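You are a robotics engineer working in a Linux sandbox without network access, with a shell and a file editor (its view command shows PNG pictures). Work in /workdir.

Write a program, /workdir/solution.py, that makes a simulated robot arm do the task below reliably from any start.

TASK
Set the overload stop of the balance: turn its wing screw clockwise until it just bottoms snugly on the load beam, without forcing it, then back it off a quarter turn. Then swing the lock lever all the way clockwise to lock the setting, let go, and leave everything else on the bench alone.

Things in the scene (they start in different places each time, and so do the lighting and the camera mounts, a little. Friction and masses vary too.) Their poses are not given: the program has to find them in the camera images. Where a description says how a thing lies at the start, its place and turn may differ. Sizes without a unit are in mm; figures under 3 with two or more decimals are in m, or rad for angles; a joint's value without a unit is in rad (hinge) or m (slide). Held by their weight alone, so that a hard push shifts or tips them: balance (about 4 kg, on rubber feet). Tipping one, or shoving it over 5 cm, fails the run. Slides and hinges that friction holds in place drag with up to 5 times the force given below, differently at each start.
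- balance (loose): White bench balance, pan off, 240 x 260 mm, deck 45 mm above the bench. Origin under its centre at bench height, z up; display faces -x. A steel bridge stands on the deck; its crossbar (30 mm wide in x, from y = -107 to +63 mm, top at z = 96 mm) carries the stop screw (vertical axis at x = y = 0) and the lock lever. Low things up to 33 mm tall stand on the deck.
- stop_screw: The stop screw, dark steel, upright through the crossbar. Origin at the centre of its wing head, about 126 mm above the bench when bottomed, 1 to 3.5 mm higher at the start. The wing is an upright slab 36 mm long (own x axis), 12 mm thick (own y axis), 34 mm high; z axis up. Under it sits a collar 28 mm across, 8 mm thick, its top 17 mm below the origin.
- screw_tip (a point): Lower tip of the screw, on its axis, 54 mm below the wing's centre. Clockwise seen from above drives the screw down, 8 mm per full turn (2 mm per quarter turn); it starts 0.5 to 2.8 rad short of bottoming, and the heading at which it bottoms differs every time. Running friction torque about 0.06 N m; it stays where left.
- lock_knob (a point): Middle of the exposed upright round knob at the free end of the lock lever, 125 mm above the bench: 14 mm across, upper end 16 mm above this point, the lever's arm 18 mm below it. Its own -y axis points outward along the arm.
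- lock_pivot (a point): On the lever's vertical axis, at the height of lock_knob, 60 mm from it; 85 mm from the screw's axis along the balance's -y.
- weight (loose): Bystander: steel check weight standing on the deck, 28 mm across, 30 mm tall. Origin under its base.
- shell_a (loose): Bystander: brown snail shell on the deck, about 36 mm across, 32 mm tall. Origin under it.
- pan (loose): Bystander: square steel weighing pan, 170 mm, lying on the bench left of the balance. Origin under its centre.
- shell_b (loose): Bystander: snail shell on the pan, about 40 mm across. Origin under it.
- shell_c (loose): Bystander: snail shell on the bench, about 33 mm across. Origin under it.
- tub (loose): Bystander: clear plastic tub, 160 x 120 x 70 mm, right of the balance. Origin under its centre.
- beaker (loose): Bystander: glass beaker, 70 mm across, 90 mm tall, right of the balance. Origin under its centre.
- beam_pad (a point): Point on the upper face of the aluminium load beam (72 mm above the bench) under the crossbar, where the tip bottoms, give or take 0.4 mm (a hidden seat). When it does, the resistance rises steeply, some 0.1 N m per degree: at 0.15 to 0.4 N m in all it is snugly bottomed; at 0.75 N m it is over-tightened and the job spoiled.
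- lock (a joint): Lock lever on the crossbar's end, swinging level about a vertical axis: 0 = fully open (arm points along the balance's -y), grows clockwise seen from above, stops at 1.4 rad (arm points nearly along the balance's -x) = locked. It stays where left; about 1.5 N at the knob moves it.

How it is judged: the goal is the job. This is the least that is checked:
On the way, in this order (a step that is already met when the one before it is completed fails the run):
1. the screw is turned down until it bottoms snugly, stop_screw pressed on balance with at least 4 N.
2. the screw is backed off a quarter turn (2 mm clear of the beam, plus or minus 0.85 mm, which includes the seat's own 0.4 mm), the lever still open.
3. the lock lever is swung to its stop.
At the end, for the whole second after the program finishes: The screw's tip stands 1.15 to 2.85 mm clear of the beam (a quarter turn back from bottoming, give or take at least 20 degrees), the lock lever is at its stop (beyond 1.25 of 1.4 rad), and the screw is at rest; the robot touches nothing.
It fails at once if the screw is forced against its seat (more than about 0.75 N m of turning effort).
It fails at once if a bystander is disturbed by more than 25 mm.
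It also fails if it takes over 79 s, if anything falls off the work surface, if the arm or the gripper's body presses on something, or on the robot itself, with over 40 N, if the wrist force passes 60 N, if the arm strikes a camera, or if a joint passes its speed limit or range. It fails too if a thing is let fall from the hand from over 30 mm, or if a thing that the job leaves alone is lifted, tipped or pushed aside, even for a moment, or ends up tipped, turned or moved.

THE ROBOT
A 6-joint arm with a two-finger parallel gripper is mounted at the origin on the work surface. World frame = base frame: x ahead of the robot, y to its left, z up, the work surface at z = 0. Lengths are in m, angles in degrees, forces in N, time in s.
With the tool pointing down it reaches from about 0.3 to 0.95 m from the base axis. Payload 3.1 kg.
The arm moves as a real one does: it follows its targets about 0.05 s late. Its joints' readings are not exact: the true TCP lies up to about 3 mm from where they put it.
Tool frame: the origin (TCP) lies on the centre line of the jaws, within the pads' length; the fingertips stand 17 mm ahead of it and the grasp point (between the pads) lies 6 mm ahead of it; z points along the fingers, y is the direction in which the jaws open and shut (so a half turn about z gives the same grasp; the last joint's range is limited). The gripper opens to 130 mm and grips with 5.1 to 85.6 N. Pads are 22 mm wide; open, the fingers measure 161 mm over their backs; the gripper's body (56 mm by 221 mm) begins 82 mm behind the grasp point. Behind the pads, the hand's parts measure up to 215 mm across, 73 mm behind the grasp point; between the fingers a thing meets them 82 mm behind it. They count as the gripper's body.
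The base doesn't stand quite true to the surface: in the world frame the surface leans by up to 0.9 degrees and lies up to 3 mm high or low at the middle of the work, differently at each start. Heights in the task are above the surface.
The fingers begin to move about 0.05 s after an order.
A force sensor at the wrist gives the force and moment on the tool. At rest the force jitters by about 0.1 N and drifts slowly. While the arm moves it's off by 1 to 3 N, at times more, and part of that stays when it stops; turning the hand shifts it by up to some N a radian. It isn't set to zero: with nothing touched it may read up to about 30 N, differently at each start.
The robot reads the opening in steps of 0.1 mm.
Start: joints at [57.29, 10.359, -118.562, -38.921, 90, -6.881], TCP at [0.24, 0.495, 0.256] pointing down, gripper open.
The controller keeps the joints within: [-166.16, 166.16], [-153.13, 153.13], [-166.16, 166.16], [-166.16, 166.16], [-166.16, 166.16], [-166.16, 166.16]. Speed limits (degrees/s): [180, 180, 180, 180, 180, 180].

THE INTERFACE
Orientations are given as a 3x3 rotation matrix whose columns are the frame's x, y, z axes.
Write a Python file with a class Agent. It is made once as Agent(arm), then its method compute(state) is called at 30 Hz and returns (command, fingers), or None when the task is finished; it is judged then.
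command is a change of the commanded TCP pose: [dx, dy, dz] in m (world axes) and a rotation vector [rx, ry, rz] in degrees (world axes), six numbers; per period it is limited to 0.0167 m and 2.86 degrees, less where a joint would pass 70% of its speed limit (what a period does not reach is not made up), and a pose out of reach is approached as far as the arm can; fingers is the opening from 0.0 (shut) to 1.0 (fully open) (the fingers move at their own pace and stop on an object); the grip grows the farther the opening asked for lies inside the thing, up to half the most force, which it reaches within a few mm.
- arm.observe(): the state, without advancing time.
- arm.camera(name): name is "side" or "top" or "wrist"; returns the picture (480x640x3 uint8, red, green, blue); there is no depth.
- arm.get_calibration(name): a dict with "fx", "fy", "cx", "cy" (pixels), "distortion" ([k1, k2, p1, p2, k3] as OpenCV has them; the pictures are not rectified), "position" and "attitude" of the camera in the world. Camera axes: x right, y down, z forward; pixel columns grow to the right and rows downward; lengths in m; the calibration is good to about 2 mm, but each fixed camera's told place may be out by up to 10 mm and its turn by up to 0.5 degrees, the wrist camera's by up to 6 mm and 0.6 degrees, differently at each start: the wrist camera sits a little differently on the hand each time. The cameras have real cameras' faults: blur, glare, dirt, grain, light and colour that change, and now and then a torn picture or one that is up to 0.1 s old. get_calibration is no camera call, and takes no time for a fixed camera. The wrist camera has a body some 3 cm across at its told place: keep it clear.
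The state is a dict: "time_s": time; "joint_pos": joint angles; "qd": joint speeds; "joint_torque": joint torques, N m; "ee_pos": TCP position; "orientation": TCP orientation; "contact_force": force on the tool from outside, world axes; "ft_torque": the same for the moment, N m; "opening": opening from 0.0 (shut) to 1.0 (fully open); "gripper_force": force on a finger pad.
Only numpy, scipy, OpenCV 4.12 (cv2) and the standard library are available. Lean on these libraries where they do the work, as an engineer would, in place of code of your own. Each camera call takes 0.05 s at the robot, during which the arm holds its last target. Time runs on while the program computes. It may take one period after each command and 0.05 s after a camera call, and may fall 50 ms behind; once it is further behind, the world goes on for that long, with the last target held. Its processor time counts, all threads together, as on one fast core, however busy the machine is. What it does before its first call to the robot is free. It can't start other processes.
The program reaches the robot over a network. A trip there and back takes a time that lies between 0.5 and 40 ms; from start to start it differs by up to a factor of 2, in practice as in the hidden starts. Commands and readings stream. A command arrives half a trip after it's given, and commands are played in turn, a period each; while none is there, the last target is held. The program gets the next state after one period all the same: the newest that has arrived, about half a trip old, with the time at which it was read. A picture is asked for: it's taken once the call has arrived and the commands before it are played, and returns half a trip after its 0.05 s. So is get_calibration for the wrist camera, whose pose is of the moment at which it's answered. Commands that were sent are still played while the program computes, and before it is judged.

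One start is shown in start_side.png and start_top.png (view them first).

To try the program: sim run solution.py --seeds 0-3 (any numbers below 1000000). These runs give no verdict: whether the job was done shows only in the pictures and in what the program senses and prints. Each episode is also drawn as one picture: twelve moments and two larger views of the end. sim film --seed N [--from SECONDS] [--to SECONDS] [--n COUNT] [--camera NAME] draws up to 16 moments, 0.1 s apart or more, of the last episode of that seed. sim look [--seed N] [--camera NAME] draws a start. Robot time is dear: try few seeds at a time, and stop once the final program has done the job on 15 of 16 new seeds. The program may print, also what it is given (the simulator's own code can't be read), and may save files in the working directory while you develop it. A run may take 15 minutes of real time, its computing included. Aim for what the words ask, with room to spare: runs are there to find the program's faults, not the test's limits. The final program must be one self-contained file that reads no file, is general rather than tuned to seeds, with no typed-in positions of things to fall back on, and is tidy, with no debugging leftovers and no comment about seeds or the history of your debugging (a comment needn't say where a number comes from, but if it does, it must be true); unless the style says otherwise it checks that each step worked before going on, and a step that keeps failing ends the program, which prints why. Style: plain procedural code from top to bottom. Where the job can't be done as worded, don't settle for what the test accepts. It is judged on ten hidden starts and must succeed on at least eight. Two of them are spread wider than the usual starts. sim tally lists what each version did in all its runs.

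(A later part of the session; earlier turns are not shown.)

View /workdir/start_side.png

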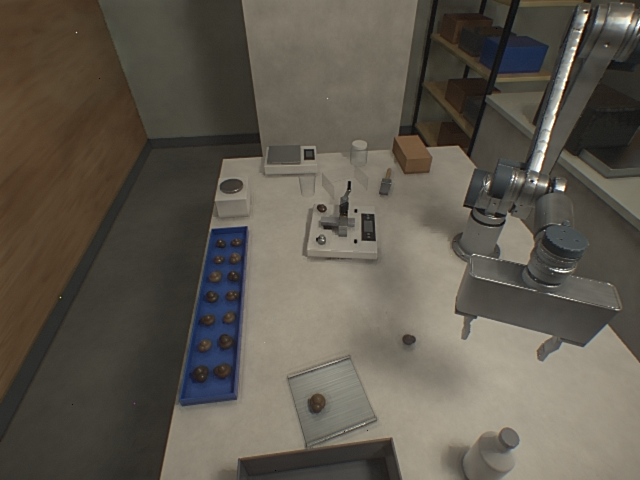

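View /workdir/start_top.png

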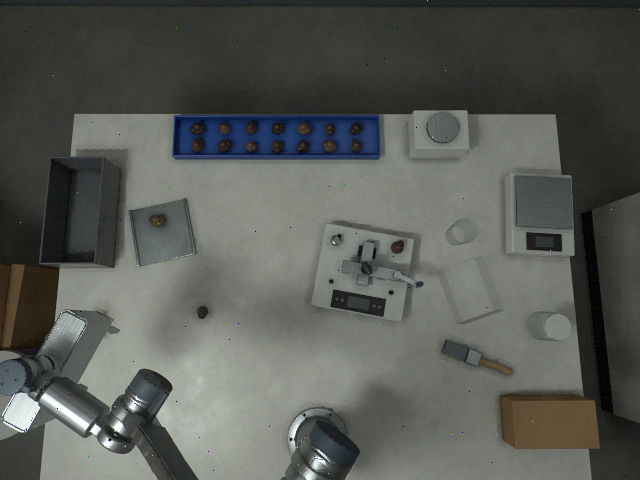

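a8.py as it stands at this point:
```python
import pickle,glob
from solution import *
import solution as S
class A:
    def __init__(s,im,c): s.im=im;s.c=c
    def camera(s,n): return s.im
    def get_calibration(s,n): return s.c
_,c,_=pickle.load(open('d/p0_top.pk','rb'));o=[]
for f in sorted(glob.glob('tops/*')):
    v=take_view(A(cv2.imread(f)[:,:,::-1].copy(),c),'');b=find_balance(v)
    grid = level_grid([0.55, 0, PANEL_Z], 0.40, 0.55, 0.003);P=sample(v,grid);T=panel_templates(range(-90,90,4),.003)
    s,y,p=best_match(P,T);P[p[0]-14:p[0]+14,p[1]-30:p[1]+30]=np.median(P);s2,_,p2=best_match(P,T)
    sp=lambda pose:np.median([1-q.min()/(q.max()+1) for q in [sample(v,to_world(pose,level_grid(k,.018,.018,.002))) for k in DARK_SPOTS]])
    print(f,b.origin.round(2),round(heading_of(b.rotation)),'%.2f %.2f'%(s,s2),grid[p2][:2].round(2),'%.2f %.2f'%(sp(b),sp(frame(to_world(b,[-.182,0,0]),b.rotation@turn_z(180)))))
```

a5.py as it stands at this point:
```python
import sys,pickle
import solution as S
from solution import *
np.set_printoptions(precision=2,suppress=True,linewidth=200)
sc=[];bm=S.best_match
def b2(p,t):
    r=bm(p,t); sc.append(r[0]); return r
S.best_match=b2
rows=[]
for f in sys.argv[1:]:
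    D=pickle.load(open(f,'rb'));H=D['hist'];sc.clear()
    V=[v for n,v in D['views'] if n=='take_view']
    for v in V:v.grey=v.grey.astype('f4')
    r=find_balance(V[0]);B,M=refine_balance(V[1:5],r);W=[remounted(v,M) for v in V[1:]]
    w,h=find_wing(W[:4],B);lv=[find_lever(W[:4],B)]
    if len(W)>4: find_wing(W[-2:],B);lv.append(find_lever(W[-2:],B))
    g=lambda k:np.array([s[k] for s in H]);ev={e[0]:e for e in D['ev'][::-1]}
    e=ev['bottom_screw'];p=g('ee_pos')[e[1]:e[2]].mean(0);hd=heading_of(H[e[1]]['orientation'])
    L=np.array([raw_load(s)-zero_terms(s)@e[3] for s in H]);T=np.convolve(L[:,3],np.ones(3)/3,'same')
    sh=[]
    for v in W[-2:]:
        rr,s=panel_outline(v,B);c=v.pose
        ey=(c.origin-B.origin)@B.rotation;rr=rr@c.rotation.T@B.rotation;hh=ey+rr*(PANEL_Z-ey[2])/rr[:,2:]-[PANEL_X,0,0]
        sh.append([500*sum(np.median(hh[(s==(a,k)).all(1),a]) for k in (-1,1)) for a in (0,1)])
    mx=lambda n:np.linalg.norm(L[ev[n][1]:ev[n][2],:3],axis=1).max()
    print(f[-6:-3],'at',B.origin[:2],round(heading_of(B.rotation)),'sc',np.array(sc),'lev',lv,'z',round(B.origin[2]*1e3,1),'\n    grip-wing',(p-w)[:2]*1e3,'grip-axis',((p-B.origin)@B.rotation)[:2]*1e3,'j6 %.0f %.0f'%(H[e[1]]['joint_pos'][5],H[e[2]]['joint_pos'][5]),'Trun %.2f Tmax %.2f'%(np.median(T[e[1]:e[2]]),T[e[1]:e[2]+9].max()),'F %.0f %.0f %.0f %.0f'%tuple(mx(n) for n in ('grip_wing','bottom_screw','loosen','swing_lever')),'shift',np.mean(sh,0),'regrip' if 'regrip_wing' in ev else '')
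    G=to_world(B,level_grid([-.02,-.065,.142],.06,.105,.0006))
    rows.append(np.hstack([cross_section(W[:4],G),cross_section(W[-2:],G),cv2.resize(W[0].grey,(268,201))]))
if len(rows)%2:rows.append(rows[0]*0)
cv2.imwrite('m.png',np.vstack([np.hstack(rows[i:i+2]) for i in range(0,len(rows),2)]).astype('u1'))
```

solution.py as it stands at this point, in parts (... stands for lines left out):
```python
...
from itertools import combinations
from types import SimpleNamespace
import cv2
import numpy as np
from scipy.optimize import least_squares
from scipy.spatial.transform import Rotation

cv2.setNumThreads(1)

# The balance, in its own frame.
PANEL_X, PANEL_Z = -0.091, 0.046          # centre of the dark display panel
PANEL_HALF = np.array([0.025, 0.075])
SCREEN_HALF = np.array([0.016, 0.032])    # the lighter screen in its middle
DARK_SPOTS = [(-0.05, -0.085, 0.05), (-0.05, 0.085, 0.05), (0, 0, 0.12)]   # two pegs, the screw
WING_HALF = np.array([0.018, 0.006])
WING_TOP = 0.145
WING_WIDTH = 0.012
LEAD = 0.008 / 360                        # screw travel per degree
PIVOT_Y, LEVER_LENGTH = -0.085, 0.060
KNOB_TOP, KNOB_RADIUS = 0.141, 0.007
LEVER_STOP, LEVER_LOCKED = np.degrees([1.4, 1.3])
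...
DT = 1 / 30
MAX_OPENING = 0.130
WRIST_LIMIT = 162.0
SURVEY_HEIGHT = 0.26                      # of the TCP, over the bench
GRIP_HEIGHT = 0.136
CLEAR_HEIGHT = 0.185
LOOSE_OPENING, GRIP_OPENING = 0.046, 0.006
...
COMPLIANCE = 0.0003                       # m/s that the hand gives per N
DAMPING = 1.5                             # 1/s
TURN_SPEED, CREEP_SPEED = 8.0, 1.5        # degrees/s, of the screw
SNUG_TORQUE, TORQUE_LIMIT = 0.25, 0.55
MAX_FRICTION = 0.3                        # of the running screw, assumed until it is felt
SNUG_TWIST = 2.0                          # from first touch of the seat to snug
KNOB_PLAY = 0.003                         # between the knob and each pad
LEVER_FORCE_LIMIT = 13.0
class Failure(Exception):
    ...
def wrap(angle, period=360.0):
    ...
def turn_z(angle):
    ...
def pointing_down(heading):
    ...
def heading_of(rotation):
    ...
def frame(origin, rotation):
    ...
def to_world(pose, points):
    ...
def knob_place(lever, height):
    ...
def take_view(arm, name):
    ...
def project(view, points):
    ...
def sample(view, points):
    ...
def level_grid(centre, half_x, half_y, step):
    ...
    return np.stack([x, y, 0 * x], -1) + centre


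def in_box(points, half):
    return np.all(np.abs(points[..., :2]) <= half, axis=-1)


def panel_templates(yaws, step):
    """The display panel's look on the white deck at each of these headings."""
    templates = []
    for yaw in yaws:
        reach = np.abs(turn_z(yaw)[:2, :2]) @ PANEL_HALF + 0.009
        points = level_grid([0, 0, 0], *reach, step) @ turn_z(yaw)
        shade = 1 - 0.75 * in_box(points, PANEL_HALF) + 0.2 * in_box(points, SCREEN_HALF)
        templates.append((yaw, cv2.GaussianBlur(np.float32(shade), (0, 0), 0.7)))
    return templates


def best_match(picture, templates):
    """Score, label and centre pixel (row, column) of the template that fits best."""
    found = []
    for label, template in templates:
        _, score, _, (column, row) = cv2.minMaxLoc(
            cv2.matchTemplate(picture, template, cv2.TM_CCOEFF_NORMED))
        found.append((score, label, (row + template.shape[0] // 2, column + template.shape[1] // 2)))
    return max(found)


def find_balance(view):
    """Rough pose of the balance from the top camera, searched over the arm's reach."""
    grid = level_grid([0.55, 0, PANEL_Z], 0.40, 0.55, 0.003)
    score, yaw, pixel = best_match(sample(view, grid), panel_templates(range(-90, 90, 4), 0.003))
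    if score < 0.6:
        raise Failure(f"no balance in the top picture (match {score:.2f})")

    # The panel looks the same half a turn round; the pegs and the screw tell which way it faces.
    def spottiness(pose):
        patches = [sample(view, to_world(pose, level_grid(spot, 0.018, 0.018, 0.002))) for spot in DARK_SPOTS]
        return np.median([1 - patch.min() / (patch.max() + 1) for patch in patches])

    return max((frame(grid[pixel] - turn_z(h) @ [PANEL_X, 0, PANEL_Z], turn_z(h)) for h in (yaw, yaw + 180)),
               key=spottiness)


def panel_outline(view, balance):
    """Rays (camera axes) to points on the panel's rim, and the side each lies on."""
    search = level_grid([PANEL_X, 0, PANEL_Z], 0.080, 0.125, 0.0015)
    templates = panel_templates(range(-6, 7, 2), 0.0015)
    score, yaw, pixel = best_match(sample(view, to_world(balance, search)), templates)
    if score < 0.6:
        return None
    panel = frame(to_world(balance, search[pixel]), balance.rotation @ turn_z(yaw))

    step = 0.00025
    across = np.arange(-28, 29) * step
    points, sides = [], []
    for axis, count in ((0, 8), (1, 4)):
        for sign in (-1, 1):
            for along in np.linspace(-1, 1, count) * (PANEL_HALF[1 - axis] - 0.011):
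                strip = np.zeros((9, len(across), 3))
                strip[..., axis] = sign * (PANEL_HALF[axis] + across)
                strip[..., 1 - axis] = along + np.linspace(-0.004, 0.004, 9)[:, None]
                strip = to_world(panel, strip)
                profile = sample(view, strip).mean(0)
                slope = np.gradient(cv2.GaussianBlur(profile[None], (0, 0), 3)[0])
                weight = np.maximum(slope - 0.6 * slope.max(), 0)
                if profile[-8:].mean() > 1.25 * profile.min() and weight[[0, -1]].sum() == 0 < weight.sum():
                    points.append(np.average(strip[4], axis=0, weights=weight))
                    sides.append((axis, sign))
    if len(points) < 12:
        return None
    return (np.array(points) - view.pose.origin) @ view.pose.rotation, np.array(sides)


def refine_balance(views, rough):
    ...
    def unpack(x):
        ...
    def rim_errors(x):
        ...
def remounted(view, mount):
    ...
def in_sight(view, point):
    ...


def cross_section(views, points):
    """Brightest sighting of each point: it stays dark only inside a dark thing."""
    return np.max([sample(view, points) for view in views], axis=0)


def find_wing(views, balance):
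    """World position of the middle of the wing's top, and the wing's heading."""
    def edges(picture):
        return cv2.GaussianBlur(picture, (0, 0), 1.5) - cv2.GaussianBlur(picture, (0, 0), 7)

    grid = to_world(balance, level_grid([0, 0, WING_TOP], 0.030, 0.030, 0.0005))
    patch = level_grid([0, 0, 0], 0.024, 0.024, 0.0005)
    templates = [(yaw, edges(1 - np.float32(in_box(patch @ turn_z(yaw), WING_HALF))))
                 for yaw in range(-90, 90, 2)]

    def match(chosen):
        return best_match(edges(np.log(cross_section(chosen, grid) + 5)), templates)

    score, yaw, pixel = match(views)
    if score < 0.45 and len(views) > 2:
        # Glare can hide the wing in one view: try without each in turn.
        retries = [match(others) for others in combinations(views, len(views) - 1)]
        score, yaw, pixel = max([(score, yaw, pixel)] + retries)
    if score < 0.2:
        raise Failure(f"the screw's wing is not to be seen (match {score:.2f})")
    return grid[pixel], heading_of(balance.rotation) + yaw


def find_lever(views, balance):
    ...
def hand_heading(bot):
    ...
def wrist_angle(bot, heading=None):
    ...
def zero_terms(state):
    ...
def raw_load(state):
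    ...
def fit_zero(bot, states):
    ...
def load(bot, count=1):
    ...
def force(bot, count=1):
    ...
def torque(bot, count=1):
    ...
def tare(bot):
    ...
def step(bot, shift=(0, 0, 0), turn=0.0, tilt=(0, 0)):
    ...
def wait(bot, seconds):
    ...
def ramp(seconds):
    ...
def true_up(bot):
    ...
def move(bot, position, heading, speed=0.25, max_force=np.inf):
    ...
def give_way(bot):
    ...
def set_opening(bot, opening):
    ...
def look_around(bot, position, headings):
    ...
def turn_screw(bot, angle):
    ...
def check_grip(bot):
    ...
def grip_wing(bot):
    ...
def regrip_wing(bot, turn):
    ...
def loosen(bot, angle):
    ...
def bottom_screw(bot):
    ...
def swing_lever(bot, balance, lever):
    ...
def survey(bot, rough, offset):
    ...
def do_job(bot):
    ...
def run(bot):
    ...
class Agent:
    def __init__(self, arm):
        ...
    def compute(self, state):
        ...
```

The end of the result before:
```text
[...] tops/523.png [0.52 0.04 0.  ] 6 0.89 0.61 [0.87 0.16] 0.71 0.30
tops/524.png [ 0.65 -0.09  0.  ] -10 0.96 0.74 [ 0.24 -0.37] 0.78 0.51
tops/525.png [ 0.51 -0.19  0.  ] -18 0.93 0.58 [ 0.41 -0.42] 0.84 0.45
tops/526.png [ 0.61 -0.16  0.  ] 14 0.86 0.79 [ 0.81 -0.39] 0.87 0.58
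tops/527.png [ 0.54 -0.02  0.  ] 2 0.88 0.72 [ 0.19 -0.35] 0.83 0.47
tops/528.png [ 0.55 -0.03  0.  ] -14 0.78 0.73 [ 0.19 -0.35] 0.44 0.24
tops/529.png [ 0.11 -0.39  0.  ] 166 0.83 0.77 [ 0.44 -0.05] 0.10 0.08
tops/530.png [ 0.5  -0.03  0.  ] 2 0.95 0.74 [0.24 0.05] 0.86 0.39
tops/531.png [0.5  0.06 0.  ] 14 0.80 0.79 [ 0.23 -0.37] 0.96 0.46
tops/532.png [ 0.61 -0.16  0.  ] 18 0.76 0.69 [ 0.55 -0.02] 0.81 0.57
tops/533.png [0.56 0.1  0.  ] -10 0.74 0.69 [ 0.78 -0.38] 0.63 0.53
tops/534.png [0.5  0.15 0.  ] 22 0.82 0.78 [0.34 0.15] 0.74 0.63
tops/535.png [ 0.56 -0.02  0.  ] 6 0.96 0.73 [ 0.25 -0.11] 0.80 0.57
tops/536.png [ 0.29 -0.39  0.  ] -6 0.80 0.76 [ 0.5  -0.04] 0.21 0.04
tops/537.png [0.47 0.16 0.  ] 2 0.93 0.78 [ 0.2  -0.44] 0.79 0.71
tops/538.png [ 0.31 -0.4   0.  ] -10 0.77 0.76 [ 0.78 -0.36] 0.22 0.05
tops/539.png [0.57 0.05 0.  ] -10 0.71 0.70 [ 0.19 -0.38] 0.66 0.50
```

```bash
cd /workdir; python3 -c "
import cv2,numpy as np,pickle,glob
im=[cv2.imread(f'tops/{i}.png') for i in (501,507,520,529,536,538,539,505,503)]
cv2.imwrite('m.png',np.vstack([np.hstack(im[i:i+3]) for i in (0,3,6)]))
for f in sorted(glob.glob('d/run*')):
    l=pickle.load(open(f,'rb'))['views'][0][1].lens;print(l['fx'],l['cx'],l['position'].round(3),l['attitude'][:,2].round(3))"
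```

View /workdir/m.png

```text
427.825 319.84 [ 0.338 -0.025  1.23 ] [ 0.165  0.005 -0.986]
427.825 319.84 [ 3.260e-01 -1.000e-03  1.254e+00] [ 0.174 -0.013 -0.985]
427.825 319.84 [ 0.33  -0.002  1.248] [ 0.162  0.003 -0.987]
427.825 319.84 [ 0.324 -0.01   1.25 ] [ 0.154  0.012 -0.988]
427.825 319.84 [ 0.302 -0.029  1.23 ] [ 0.188  0.029 -0.982]
427.825 319.84 [ 0.328 -0.013  1.252] [ 0.167  0.013 -0.986]
427.825 319.84 [ 0.366 -0.021  1.245] [ 0.14  -0.001 -0.99 ]
427.825 319.84 [ 0.327 -0.008  1.235] [ 0.161 -0.007 -0.987]
427.825 319.84 [0.342 0.004 1.253] [ 0.165 -0.011 -0.986]
427.825 319.84 [0.355 0.004 1.245] [ 0.145 -0.027 -0.989]
427.825 319.84 [ 0.328 -0.013  1.252] [ 0.167  0.013 -0.986]
427.825 319.84 [ 0.314 -0.006  1.254] [ 0.17   0.009 -0.985]
427.825 319.84 [0.322 0.012 1.238] [ 0.171 -0.02  -0.985]
427.825 319.84 [ 0.367 -0.023  1.26 ] [ 0.116  0.002 -0.993]
427.825 319.84 [ 0.33  -0.002  1.248] [ 0.162  0.003 -0.987]
```

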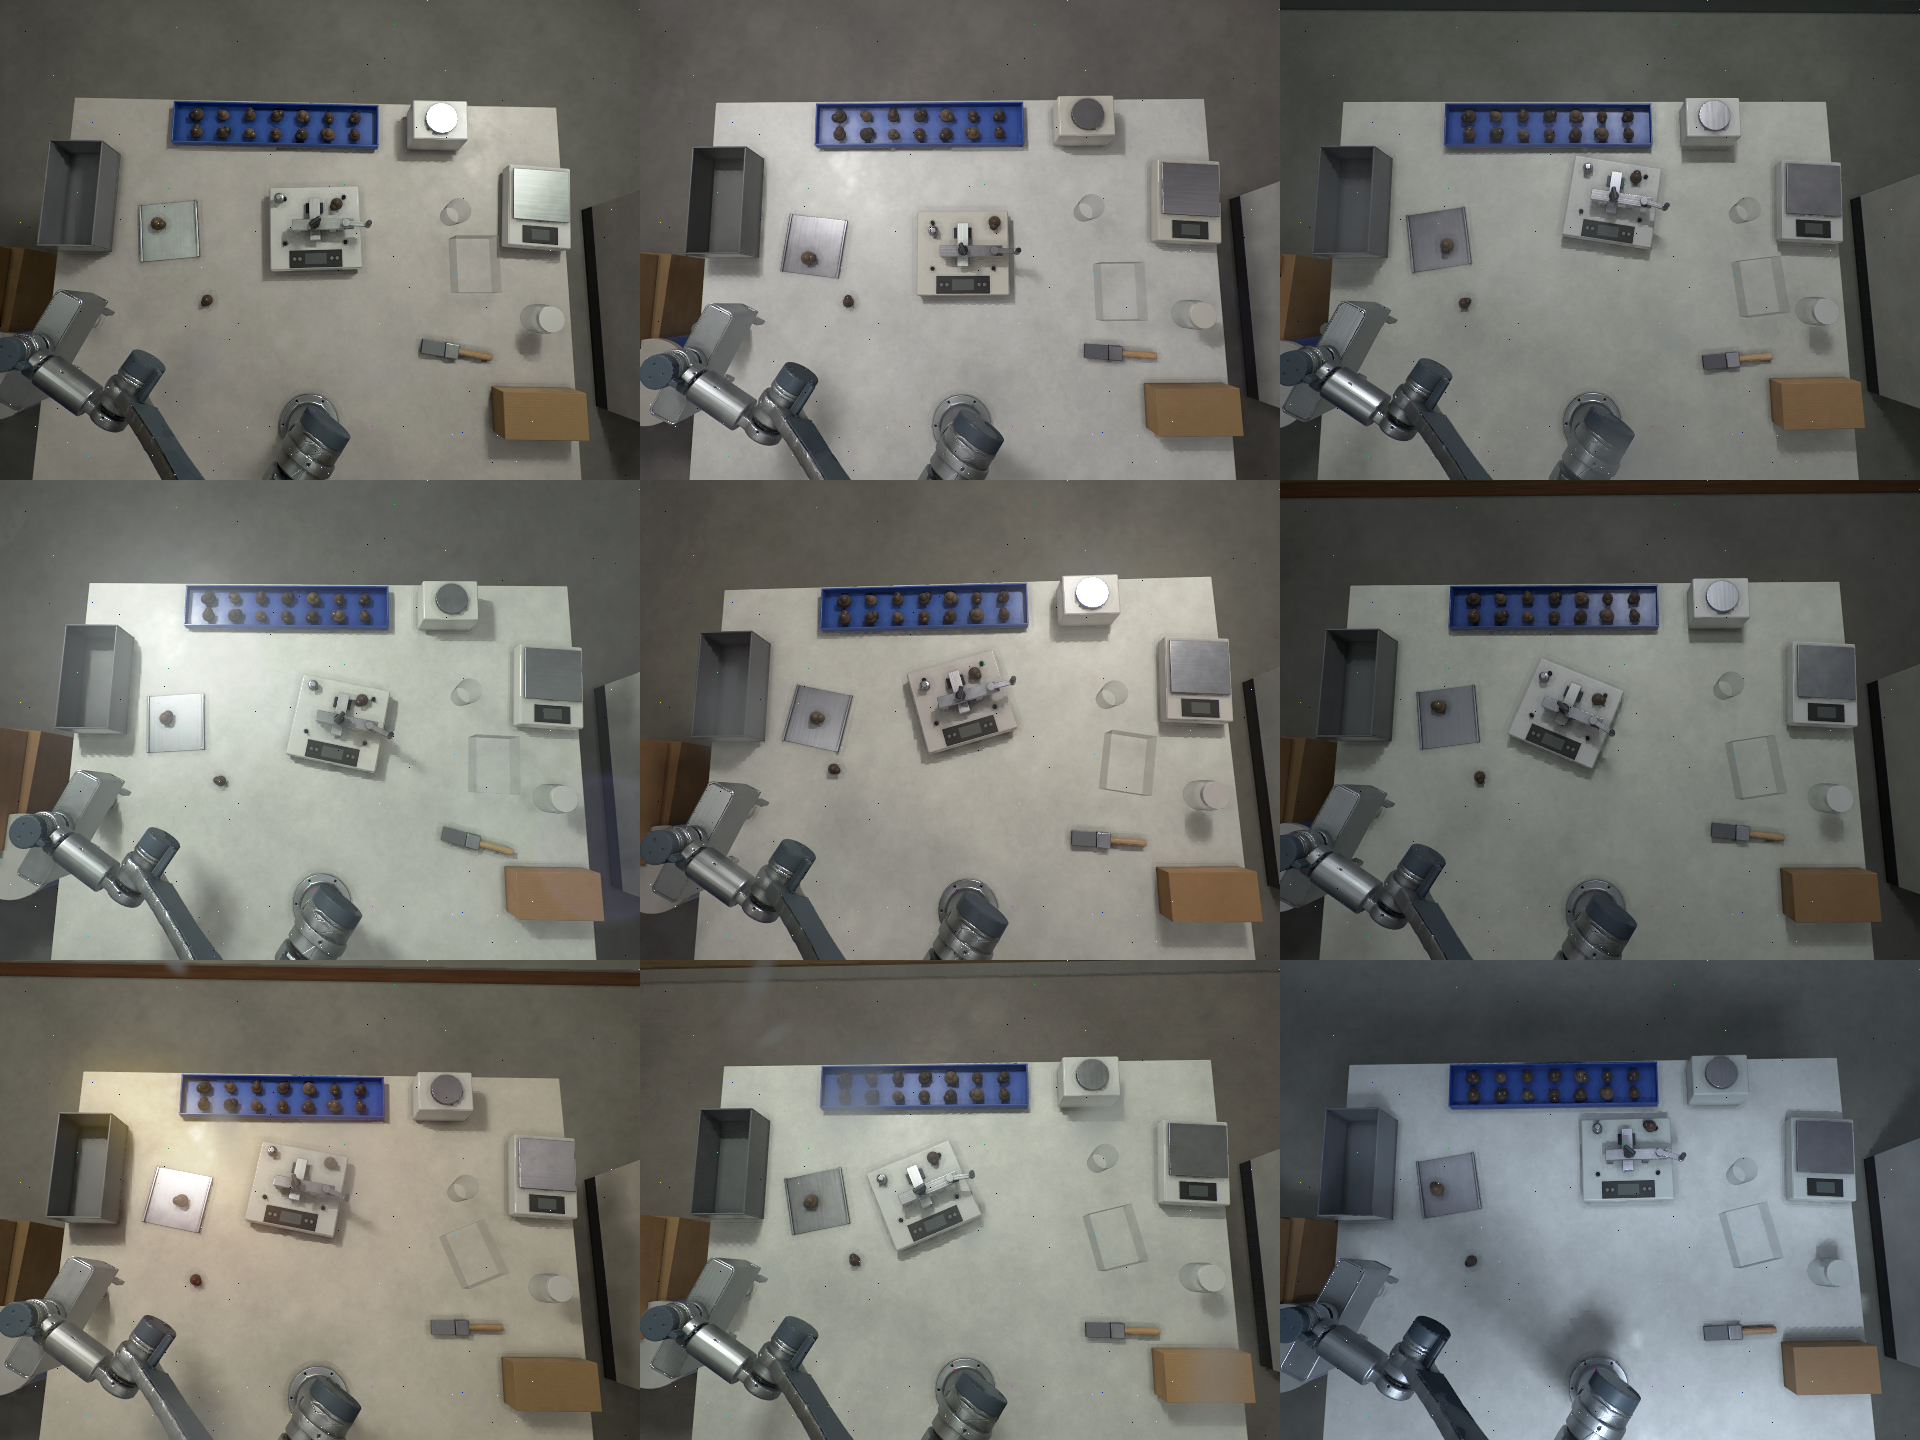

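```bash
cd /workdir; python3 - <<'E'
s=open('solution.py').read()
def sub(a,b,new):
    global s
    i=s.index(a);j=s.index(b,i);s=s[:i]+new+s[j:]
def rep(a,b):
    global s
    assert a in s,a
    s=s.replace(a,b)
sub('DARK_SPOTS','WING_HALF =','''BUTTONS_Y = (-0.061, -0.046, 0.046, 0.061)
PEGS = [(0.041, -0.084), (0.041, 0.084)]  # dark pegs on the deck, from the panel's centre
''')
sub('def panel_templates','def best_match','''def edges(picture, fine, coarse):
    """Band-pass filter: keeps outlines, drops grain and broad shadows."""
    return cv2.GaussianBlur(picture, (0, 0), fine) - cv2.GaussianBlur(picture, (0, 0), coarse)


''')
sub('def best_match','    step = 0.00025','''def best_match(picture, template):
    """Score and centre pixel (row, column) of the template's best fit."""
    _, score, _, (column, row) = cv2.minMaxLoc(cv2.matchTemplate(picture, template, cv2.TM_CCOEFF_NORMED))
    return score, (row + template.shape[0] // 2, column + template.shape[1] // 2)


def match_panel(view, guess, reach, yaws):
    """Score and pose of the display panel, sought around a guessed pose."""
    step = 0.0025
    middle = np.array([0.012, 0, 0])
    points = level_grid(middle, 0.060, 0.115, step / 2)
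    shade = 1 - 0.75 * in_box(points, PANEL_HALF) + 0.2 * in_box(points, SCREEN_HALF)
    for spots, value in (([(0, y) for y in BUTTONS_Y], 0.5), (PEGS, 0.25)):
        for spot in spots:
            shade[np.linalg.norm(points[..., :2] - spot, axis=-1) < 0.005] = value
    template = edges(np.log(np.float32(shade)), 2, 6)[16:-16:2, 16:-16:2]

    grid = level_grid([0, 0, 0], reach, reach, step)
    picture = edges(np.log(sample(view, to_world(guess, grid)) + 5), 0.6, 3)
    centre = (len(grid) // 2,) * 2
    score, pixel, yaw = max(
        (*best_match(cv2.warpAffine(picture, cv2.getRotationMatrix2D(centre, -yaw, 1), picture.shape), template), yaw)
        for yaw in yaws)
    return score, frame(to_world(guess, turn_z(yaw) @ (grid[pixel] - middle)), guess.rotation @ turn_z(yaw))


def find_balance(view):
    """Rough pose of the balance from the top camera, searched over the space before the robot."""
    score, panel = match_panel(view, frame([0.5, 0, PANEL_Z], np.eye(3)), 0.5, range(-180, 180, 3))
    if score < 0.5:
        raise Failure(f"no balance in the top picture (match {score:.2f})")
    return frame(to_world(panel, [-PANEL_X, 0, -PANEL_Z]), panel.rotation)


def panel_outline(view, balance):
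    """Rays (camera axes) to points on the panel's rim, and the side each lies on."""
    guess = frame(to_world(balance, [PANEL_X, 0, PANEL_Z]), balance.rotation)
    score, panel = match_panel(view, guess, 0.14, range(-6, 7))
    if score < 0.5:
        return None

''')
sub('def find_wing','    score, yaw, pixel = match(views)','''def find_wing(views, balance):
    """World position of the middle of the wing's top, and the wing's heading."""
    grid = to_world(balance, level_grid([0, 0, WING_TOP], 0.030, 0.030, 0.0005))
    patch = level_grid([0, 0, 0], 0.024, 0.024, 0.0005)
    templates = {yaw: edges(1 - np.float32(in_box(patch @ turn_z(yaw), WING_HALF)), 1.5, 7)
                 for yaw in range(-90, 90, 2)}

    def match(chosen):
        picture = edges(np.log(cross_section(chosen, grid) + 5), 1.5, 7)
        return max((*best_match(picture, template), yaw) for yaw, template in templates.items())

''')
s=s.replace('score, yaw, pixel','score, pixel, yaw')
open('solution.py','w').write(s)
E
for s in $(seq 540 579); do f=$(sim look --seed $s --camera top | awk '{print $2}'); mv $f tops/$s.png; done
cat > a8.py <<'E'
import pickle,glob,time
from solution import *
class A:
    def __init__(s,im,c): s.im=im;s.c=c
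    def camera(s,n): return s.im
    def get_calibration(s,n): return s.c
_,c,_=pickle.load(open('d/p0_top.pk','rb'));o=[]
for f in sorted(glob.glob('tops/*')):
    v=take_view(A(cv2.imread(f)[:,:,::-1].copy(),c),'');g=frame([0.5, 0, PANEL_Z], np.eye(3))
    t=time.process_time();s,p=match_panel(v,g,.5,range(-180,180,3));t=time.process_time()-t;h=heading_of(p.rotation)
    o.append(sample(v,to_world(p,level_grid([.09,0,0],.14,.16,.002))))
    sf=match_panel(v,p,.14,range(174,187,3))[0]
    u,w=project(v,p.origin);v.grey[int(w)-16:int(w)+16,int(u)-30:int(u)+30]=np.median(v.grey[int(w)-20:int(w)+20,int(u)-45:int(u)+45])
    print(f[5:8],p.origin[:2].round(2),round(h),'%.2f flip %.2f other %.2f t %.2f'%(s,sf,match_panel(v,g,.5,range(-180,180,3))[0],t))
cv2.imwrite('m2.png',np.vstack([np.hstack(o[i:i+10]) for i in range(0,80,10)]).astype('u1'))
E
python3 a8.py
python3 - <<'E'
s=open('/workdir/a5.py').read()
s=s.replace('''sc=[];bm=S.best_match
def b2(p,t):
    r=bm(p,t); sc.append(r[0]); return r
S.best_match=b2''','''sc=[];bm=S.match_panel
def b2(*a):
    r=bm(*a); sc.append(r[0]); return r
S.match_panel=b2''').replace("print(f[-6:-3],","print(f[-6:-3],'top err',((r.origin-B.origin)*1e3)[:2].round(),round(heading_of(r.rotation)-heading_of(B.rotation)),")
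open('/workdir/a5.py','w').write(s)
E
python3 a5.py $(ls -tr d/run*|head -14) | grep top
```

View /workdir/m2.png

```text
500 [0.4  0.05] -6 0.83 flip 0.74 other 0.58 t 0.47
501 [ 0.48 -0.  ] 0 0.80 flip 0.75 other 0.55 t 0.46
502 [0.52 0.05] -3 0.81 flip 0.78 other 0.54 t 0.46
503 [ 0.56 -0.1 ] -180 0.86 flip 0.84 other 0.54 t 0.46
504 [ 0.53 -0.08] -171 0.88 flip 0.85 other 0.51 t 0.48
505 [0.47 0.05] 21 0.82 flip 0.77 other 0.58 t 0.48
506 [ 0.07 -0.23] 6 1.00 flip 0.44 other 1.00 t 0.50
507 [ 0.41 -0.02] 0 0.82 flip 0.77 other 0.56 t 0.51
508 [0.41 0.04] -18 0.78 flip 0.75 other 0.53 t 0.47
509 [0.49 0.15] -177 0.86 flip 0.82 other 0.57 t 0.46
510 [0.53 0.05] -6 0.81 flip 0.78 other 0.52 t 0.47
511 [ 0.49 -0.14] 18 0.86 flip 0.85 other 0.53 t 0.47
512 [0.56 0.14] -15 0.80 flip 0.76 other 0.53 t 0.46
513 [0.47 0.  ] -3 0.82 flip 0.79 other 0.56 t 0.50
514 [0.43 0.14] -3 0.82 flip 0.84 other 0.58 t 0.48
515 [ 0.42 -0.17] 18 0.79 flip 0.76 other 0.55 t 0.48
516 [0.42 0.  ] -3 0.77 flip 0.69 other 0.54 t 0.48
517 [ 0.43 -0.58] -57 1.00 flip 0.17 other 0.87 t 0.49
518 [ 0.38 -0.04] 9 0.85 flip 0.82 other 0.54 t 0.48
519 [ 0.55 -0.15] -3 0.71 flip 0.68 other 0.55 t 0.47
520 [ 0.56 -0.04] -9 0.81 flip 0.78 other 0.74 t 0.49
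521 [0.43 0.  ] -21 0.80 flip 0.77 other 0.77 t 0.55
522 [0.39 0.13] -12 0.84 flip 0.76 other 0.57 t 0.51
523 [0.43 0.03] 6 0.82 flip 0.78 other 0.55 t 0.53
524 [ 0.56 -0.08] 168 0.84 flip 0.83 other 0.50 t 0.49
525 [ 0.42 -0.16] -18 0.81 flip 0.79 other 0.75 t 0.52
526 [ 0.53 -0.18] -165 0.85 flip 0.81 other 0.56 t 0.52
527 [ 0.45 -0.02] 0 0.78 flip 0.74 other 0.56 t 0.48
528 [0.69 0.24] 153 1.00 flip 0.17 other 1.00 t 0.60
529 [ 0.44 -0.05] -12 0.77 flip 0.72 other 0.58 t 0.58
530 [ 0.41 -0.03] 0 0.81 flip 0.79 other 0.53 t 0.53
531 [ 0.48 -0.59] -51 0.87 flip 0.20 other 0.81 t 0.52
532 [ 0.53 -0.19] 18 0.81 flip 0.75 other 0.57 t 0.51
533 [0.48 0.11] -9 0.84 flip 0.81 other 0.55 t 0.51
534 [0.41 0.12] 21 0.85 flip 0.83 other 0.65 t 0.54
535 [ 0.47 -0.03] 6 0.85 flip 0.80 other 0.51 t 0.61
536 [ 0.5  -0.05] 15 0.87 flip 0.82 other 0.63 t 0.68
537 [0.37 0.16] 3 0.83 flip 0.83 other 0.68 t 0.59
538 [ 0.45 -0.6 ] 123 0.87 flip 0.16 other 0.87 t 0.57
539 [0.49 0.06] -12 0.83 flip 0.74 other 0.53 t 0.52
540 [0.39 0.02] -159 0.83 flip 0.83 other 0.56 t 0.57
541 [ 0.4  -0.01] 3 0.86 flip 0.83 other 0.59 t 0.56
542 [0.45 0.2 ] -21 0.83 flip 0.82 other 0.69 t 0.59
543 [ 0.43 -0.03] -3 0.83 flip 0.78 other 0.57 t 0.56
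544 [0.46 0.18] -6 0.74 flip 0.69 other 0.56 t 0.53
545 [0.4  0.02] 21 0.81 flip 0.76 other 0.57 t 0.50
546 [0.41 0.09] 3 0.80 flip 0.74 other 0.58 t 0.52
547 [ 0.48 -0.07] -3 0.88 flip 0.84 other 0.51 t 0.52
548 [0.33 0.  ] 0 0.81 flip 0.79 other 0.58 t 0.54
549 [ 0.39 -0.03] -9 0.85 flip 0.78 other 0.54 t 0.50
550 [0.36 0.15] 9 0.73 flip 0.58 other 0.72 t 0.53
551 [0.44 0.01] -15 0.81 flip 0.76 other 0.56 t 0.46
552 [ 0.57 -0.59] -42 1.00 flip 0.17 other 1.00 t 0.48
553 [ 0.42 -0.02] 12 0.83 flip 0.73 other 0.61 t 0.46
554 [0.48 0.  ] 15 0.83 flip 0.79 other 0.56 t 0.46
555 [ 0.33 -0.22] -171 0.85 flip 0.85 other 0.52 t 0.45
556 [-0.08  0.11] -150 1.00 flip 0.23 other 1.00 t 0.45
557 [ 0.45 -0.1 ] -168 0.87 flip 0.84 other 0.55 t 0.48
558 [ 0.41 -0.1 ] -18 0.85 flip 0.81 other 0.49 t 0.50
559 [0.43 0.  ] 3 0.85 flip 0.83 other 0.53 t 0.45
560 [ 0.47 -0.16] -18 0.83 flip 0.79 other 0.55 t 0.49
561 [0.43 0.12] 6 0.84 flip 0.84 other 0.54 t 0.48
562 [ 0.43 -0.18] 162 0.88 flip 0.84 other 0.51 t 0.45
563 [0.47 0.1 ] 9 0.84 flip 0.80 other 0.54 t 0.44
564 [0.41 0.02] -6 0.78 flip 0.75 other 0.56 t 0.44
565 [ 0.37 -0.02] 12 0.87 flip 0.82 other 0.53 t 0.45
566 [0.45 0.1 ] -18 0.79 flip 0.74 other 0.58 t 0.46
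567 [0.43 0.02] 6 0.83 flip 0.73 other 0.54 t 0.46
568 [0.57 0.01] -180 0.81 flip 0.82 other 0.67 t 0.46
569 [ 0.41 -0.1 ] -171 0.86 flip 0.82 other 0.53 t 0.45
570 [ 0.5 -0.2] 162 0.88 flip 0.83 other 0.53 t 0.45
571 [ 0.44 -0.08] -6 0.83 flip 0.80 other 0.58 t 0.45
572 [ 0.4  -0.05] -156 0.86 flip 0.78 other 0.58 t 0.46
573 [0.41 0.08] -21 0.87 flip 0.83 other 0.52 t 0.45
574 [0.44 0.12] 0 0.75 flip 0.68 other 0.73 t 0.43
575 [0.53 0.07] -174 0.82 flip 0.83 other 0.53 t 0.43
576 [0.49 0.11] -21 0.81 flip 0.71 other 0.68 t 0.45
577 [ 0.42 -0.17] 156 0.87 flip 0.87 other 0.52 t 0.52
578 [ 0.37 -0.15] 9 0.79 flip 0.72 other 1.00 t 0.47
579 [0.54 0.06] 174 0.85 flip 0.84 other 0.58 t 0.47
Traceback (most recent call last):
  File "/workdir/a5.py", line 15, in <module>
    w,h=find_wing(W[:4],B);lv=[find_lever(W[:4],B)]
                               ~~~~~~~~~~^^^^^^^^^
  File "/workdir/solution.py", line 281, in find_lever
    raise Failure(f"the lever's knob is not to be seen (contrast {contrast:.2f})")
solution.Failure: the lever's knob is not to be seen (contrast 0.01)
```

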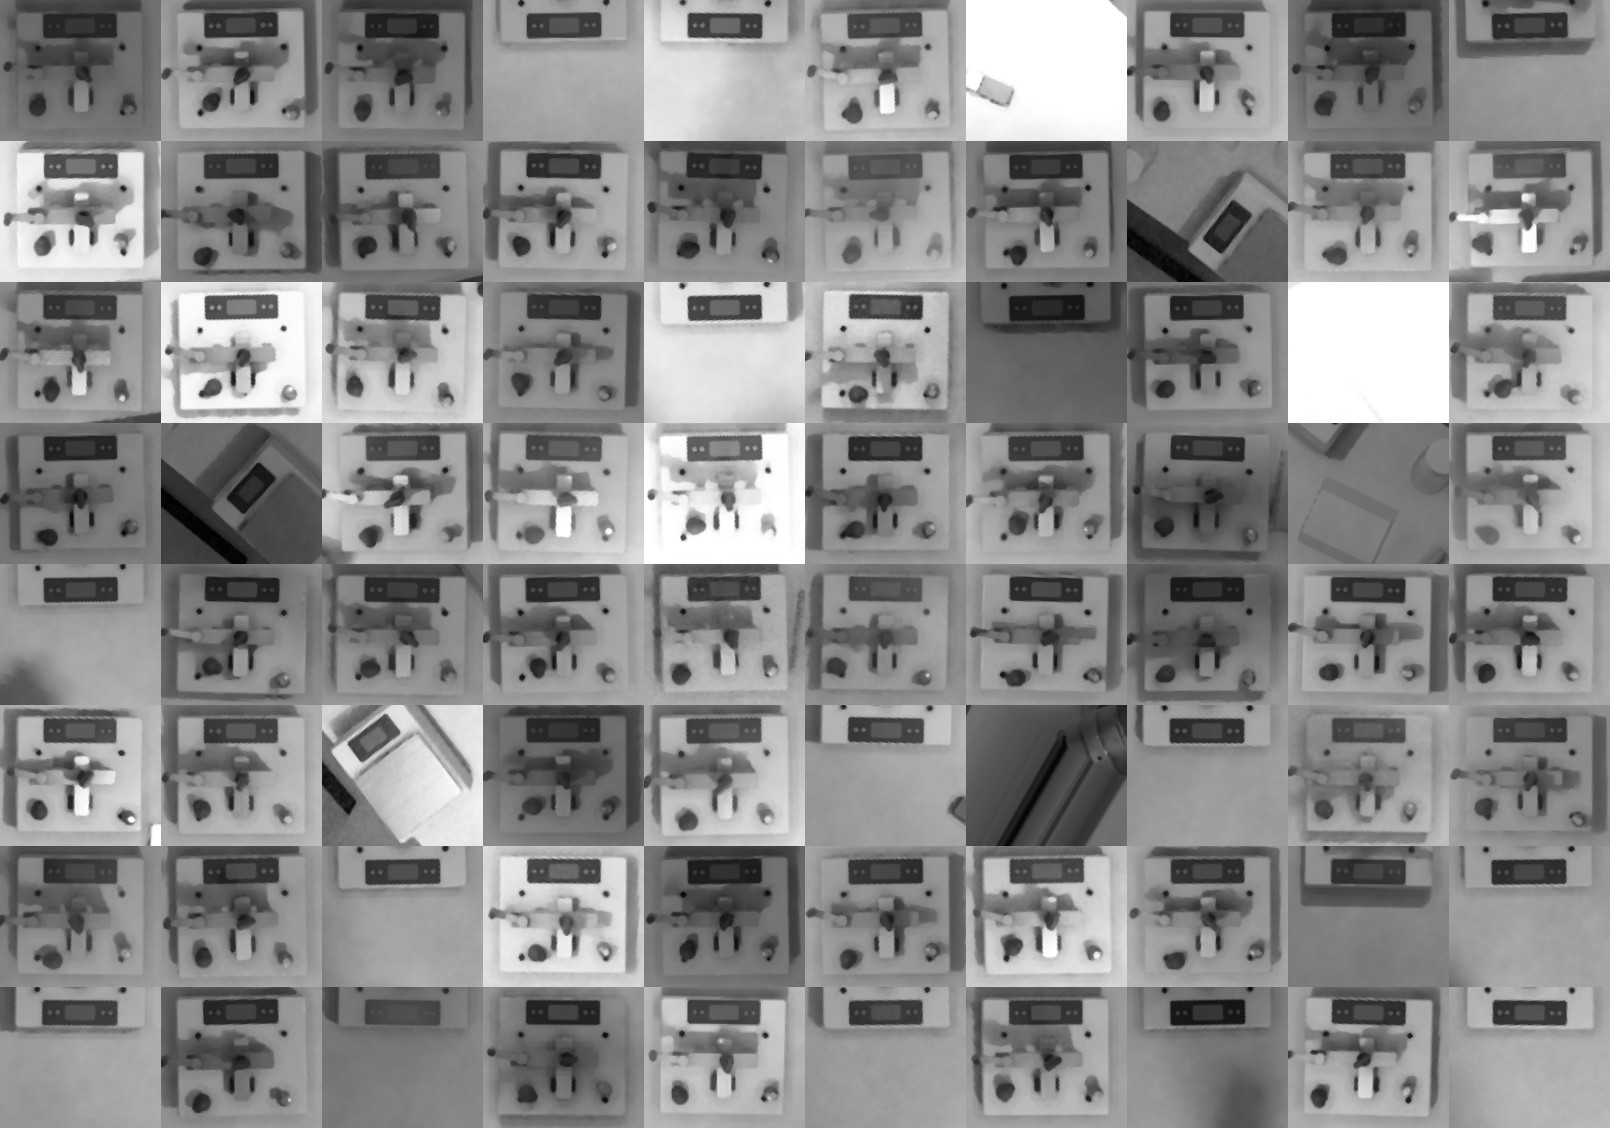

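```bash
cd /workdir; python3 - <<'E'
s=open('solution.py').read()
def sub(a,b,new):
    global s
    i=s.index(a);j=s.index(b,i);s=s[:i]+new+s[j:]
sub('PEGS =','WING_HALF =','')
sub('def match_panel','def panel_outline','''def match_panel(view, guess, reach, yaws):
    """Score and pose of the display panel, sought around a guessed pose."""
    step = 0.0025
    points = level_grid([0, 0, 0], 0.040, 0.100, step / 2)
    shade = 1 - 0.75 * in_box(points, PANEL_HALF) + 0.2 * in_box(points, SCREEN_HALF)
    for y in BUTTONS_Y:
        shade[np.linalg.norm(points - [0, y, 0], axis=-1) < 0.005] = 0.5
    template = edges(np.log(np.float32(shade)), 2, 6)[8:-8:2, 8:-8:2]

    grid = level_grid([0, 0, 0], reach, reach, step)
    picture = edges(np.log(sample(view, to_world(guess, grid)) + 5), 0.6, 3)
    # Normalised matching is undefined on blank areas; a little grain makes them score nothing.
    grain = 0.01 * np.random.default_rng(0).standard_normal(picture.shape, np.float32)
    found = []
    for yaw in yaws:
        turn = cv2.getRotationMatrix2D((len(grid) // 2,) * 2, -yaw, 1)
        found.append((*best_match(cv2.warpAffine(picture, turn, picture.shape) + grain, template), yaw))
    score, pixel, yaw = max(found)
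    return score, frame(to_world(guess, turn_z(yaw) @ grid[pixel]), guess.rotation @ turn_z(yaw))


def find_balance(view):
    """Rough pose of the balance from the top camera, searched over the space before the robot."""
    score, panel = match_panel(view, frame([0.5, 0, PANEL_Z], np.eye(3)), 0.55, range(-90, 90, 3))
    if score < 0.6:
        raise Failure(f"no balance in the top picture (match {score:.2f})")

    # The panel looks the same half a turn round: the bridge is on its busier side.
    def busyness(balance):
        patch = sample(view, to_world(balance, level_grid([0, 0, 0.1], 0.04, 0.06, 0.0025)))
        return np.median(np.abs(edges(np.log(patch + 5), 0.6, 3)))

    rotations = (panel.rotation, panel.rotation @ turn_z(180))
    return max((frame(panel.origin - r @ [PANEL_X, 0, PANEL_Z], r) for r in rotations), key=busyness)


''')
s=s.replace("match_panel(view, guess, 0.14, range(-6, 7))","match_panel(view, guess, 0.13, range(-6, 7))")
open('solution.py','w').write(s)
E
cat > a8.py <<'E'
import pickle,glob,time
from solution import *
class A:
    def __init__(s,im,c): s.im=im;s.c=c
    def camera(s,n): return s.im
    def get_calibration(s,n): return s.c
_,c,_=pickle.load(open('d/p0_top.pk','rb'));o=[];R=[]
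for f in sorted(glob.glob('tops/*')):
    v=take_view(A(cv2.imread(f)[:,:,::-1].copy(),c),'');g=frame([0.5, 0, PANEL_Z], np.eye(3))
    s,p=match_panel(v,g,.55,range(-90,90,3));b=find_balance(v)
    o.append(sample(v,to_world(b,level_grid([0,0,.046],.14,.16,.002))))
    bz=lambda b:np.median(np.abs(edges(np.log(sample(v,to_world(b,level_grid([0,0,.1],.04,.06,.0025)))+5),.6,3)))
    ratio=bz(b)/(1e-4+bz(frame(to_world(b,[-.182,0,0]),b.rotation@turn_z(180))))
    u,w=project(v,p.origin);v.grey[int(w)-18:int(w)+18,int(u)-32:int(u)+32]=np.median(v.grey[int(w)-20:int(w)+20,int(u)-45:int(u)+45])
    R.append([*b.origin[:2],heading_of(b.rotation),s,match_panel(v,g,.55,range(-90,90,3))[0],ratio])
R=np.array(R);np.set_printoptions(precision=2,suppress=True);print(R.min(0),R.max(0),np.sort(R[:,3]-R[:,4])[:8],np.sort(R[:,3])[:8])
cv2.imwrite('m2.png',np.vstack([np.hstack(o[i:i+10]) for i in range(0,80,10)]).astype('u1'))
E
python3 a8.py;python3 a5.py $(ls -tr d/run*|head -14) | grep top
```

View /workdir/m2.png

```text
[  0.42  -0.23 -24.     0.7    0.5    3.36] [ 0.67  0.17 24.    0.91  0.77 26.82] [0.04 0.06 0.13 0.15 0.16 0.2  0.2  0.2 ] [0.7  0.73 0.74 0.74 0.76 0.78 0.78 0.78]
726 top err [ 8. -1.] -2 at [ 0.59 -0.1 ] -22 sc [0.86 0.82 0.84 0.85 0.86 0.83 0.82] lev [np.float64(7.0), np.float64(80.0)] z 0.2 
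496 top err [13.  3.] 1 at [ 0.55 -0.01] -19 sc [0.9  0.83 0.8  0.81 0.84 0.86 0.85] lev [np.float64(16.0), np.float64(80.0)] z -1.2 
785 top err [-7. 14.] 0 at [0.61 0.19] 21 sc [0.93 0.83 0.86 0.85 0.85 0.85 0.88] lev [np.float64(2.0), np.float64(80.0)] z -1.3 
877 top err [ 3. -8.] -1 at [ 0.61 -0.03] 4 sc [0.88 0.78 0.8  0.82 0.79 0.8  0.81] lev [np.float64(4.0), np.float64(82.0)] z -0.5 
203 top err [0. 0.] 0 at [0.58 0.19] -12 sc [0.91 0.85 0.85 0.84 0.83 0.8  0.83] lev [np.float64(6.0), np.float64(80.0)] z 1.4 
_77 top err [-8. -2.] -2 at [ 0.59 -0.03] -19 sc [0.86 0.78 0.79 0.85 0.83 0.84 0.84] lev [np.float64(11.0), np.float64(82.0)] z -2.1 
566 top err [-2. -2.] 0 at [0.52 0.05] -6 sc [0.9  0.9  0.9  0.92 0.88 0.89 0.87] lev [np.float64(6.0), np.float64(81.0)] z 2.8 
570 top err [1. 2.] 1 at [0.57 0.15] -10 sc [0.89 0.82 0.8  0.79 0.78 0.79 0.83] lev [np.float64(2.0), np.float64(79.0)] z -0.5 
606 top err [13.  3.] -1 at [ 0.61 -0.03] 13 sc [0.88 0.85 0.83 0.85 0.88 0.86 0.86] lev [np.float64(10.0), np.float64(81.0)] z -0.1 
664 top err [ 3. -6.] -1 at [0.61 0.24] 13 sc [0.89 0.86 0.83 0.86 0.84 0.87 0.87] lev [np.float64(4.0), np.float64(82.0)] z -1.3 
_77 top err [-8. -2.] -2 at [ 0.59 -0.03] -19 sc [0.86 0.78 0.79 0.85 0.83 0.85 0.84] lev [np.float64(11.0), np.float64(83.0)] z -2.1 
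537 top err [-10.  -0.] 1 at [ 0.43 -0.07] -22 sc [0.9  0.74 0.74 0.79 0.74 0.82 0.82] lev [np.float64(7.0), np.float64(83.0)] z -2.7 
580 top err [2. 5.] 0 at [0.51 0.04] -15 sc [0.88 0.79 0.83 0.87 0.84 0.79 0.76] lev [np.float64(14.0), np.float64(82.0)] z 1.7 
827 top err [1. 3.] 1 at [ 0.59 -0.09] -16 sc [0.89 0.79 0.83 0.82 0.82 0.85 0.84] lev [np.float64(4.0), np.float64(81.0)] z -2.0
```

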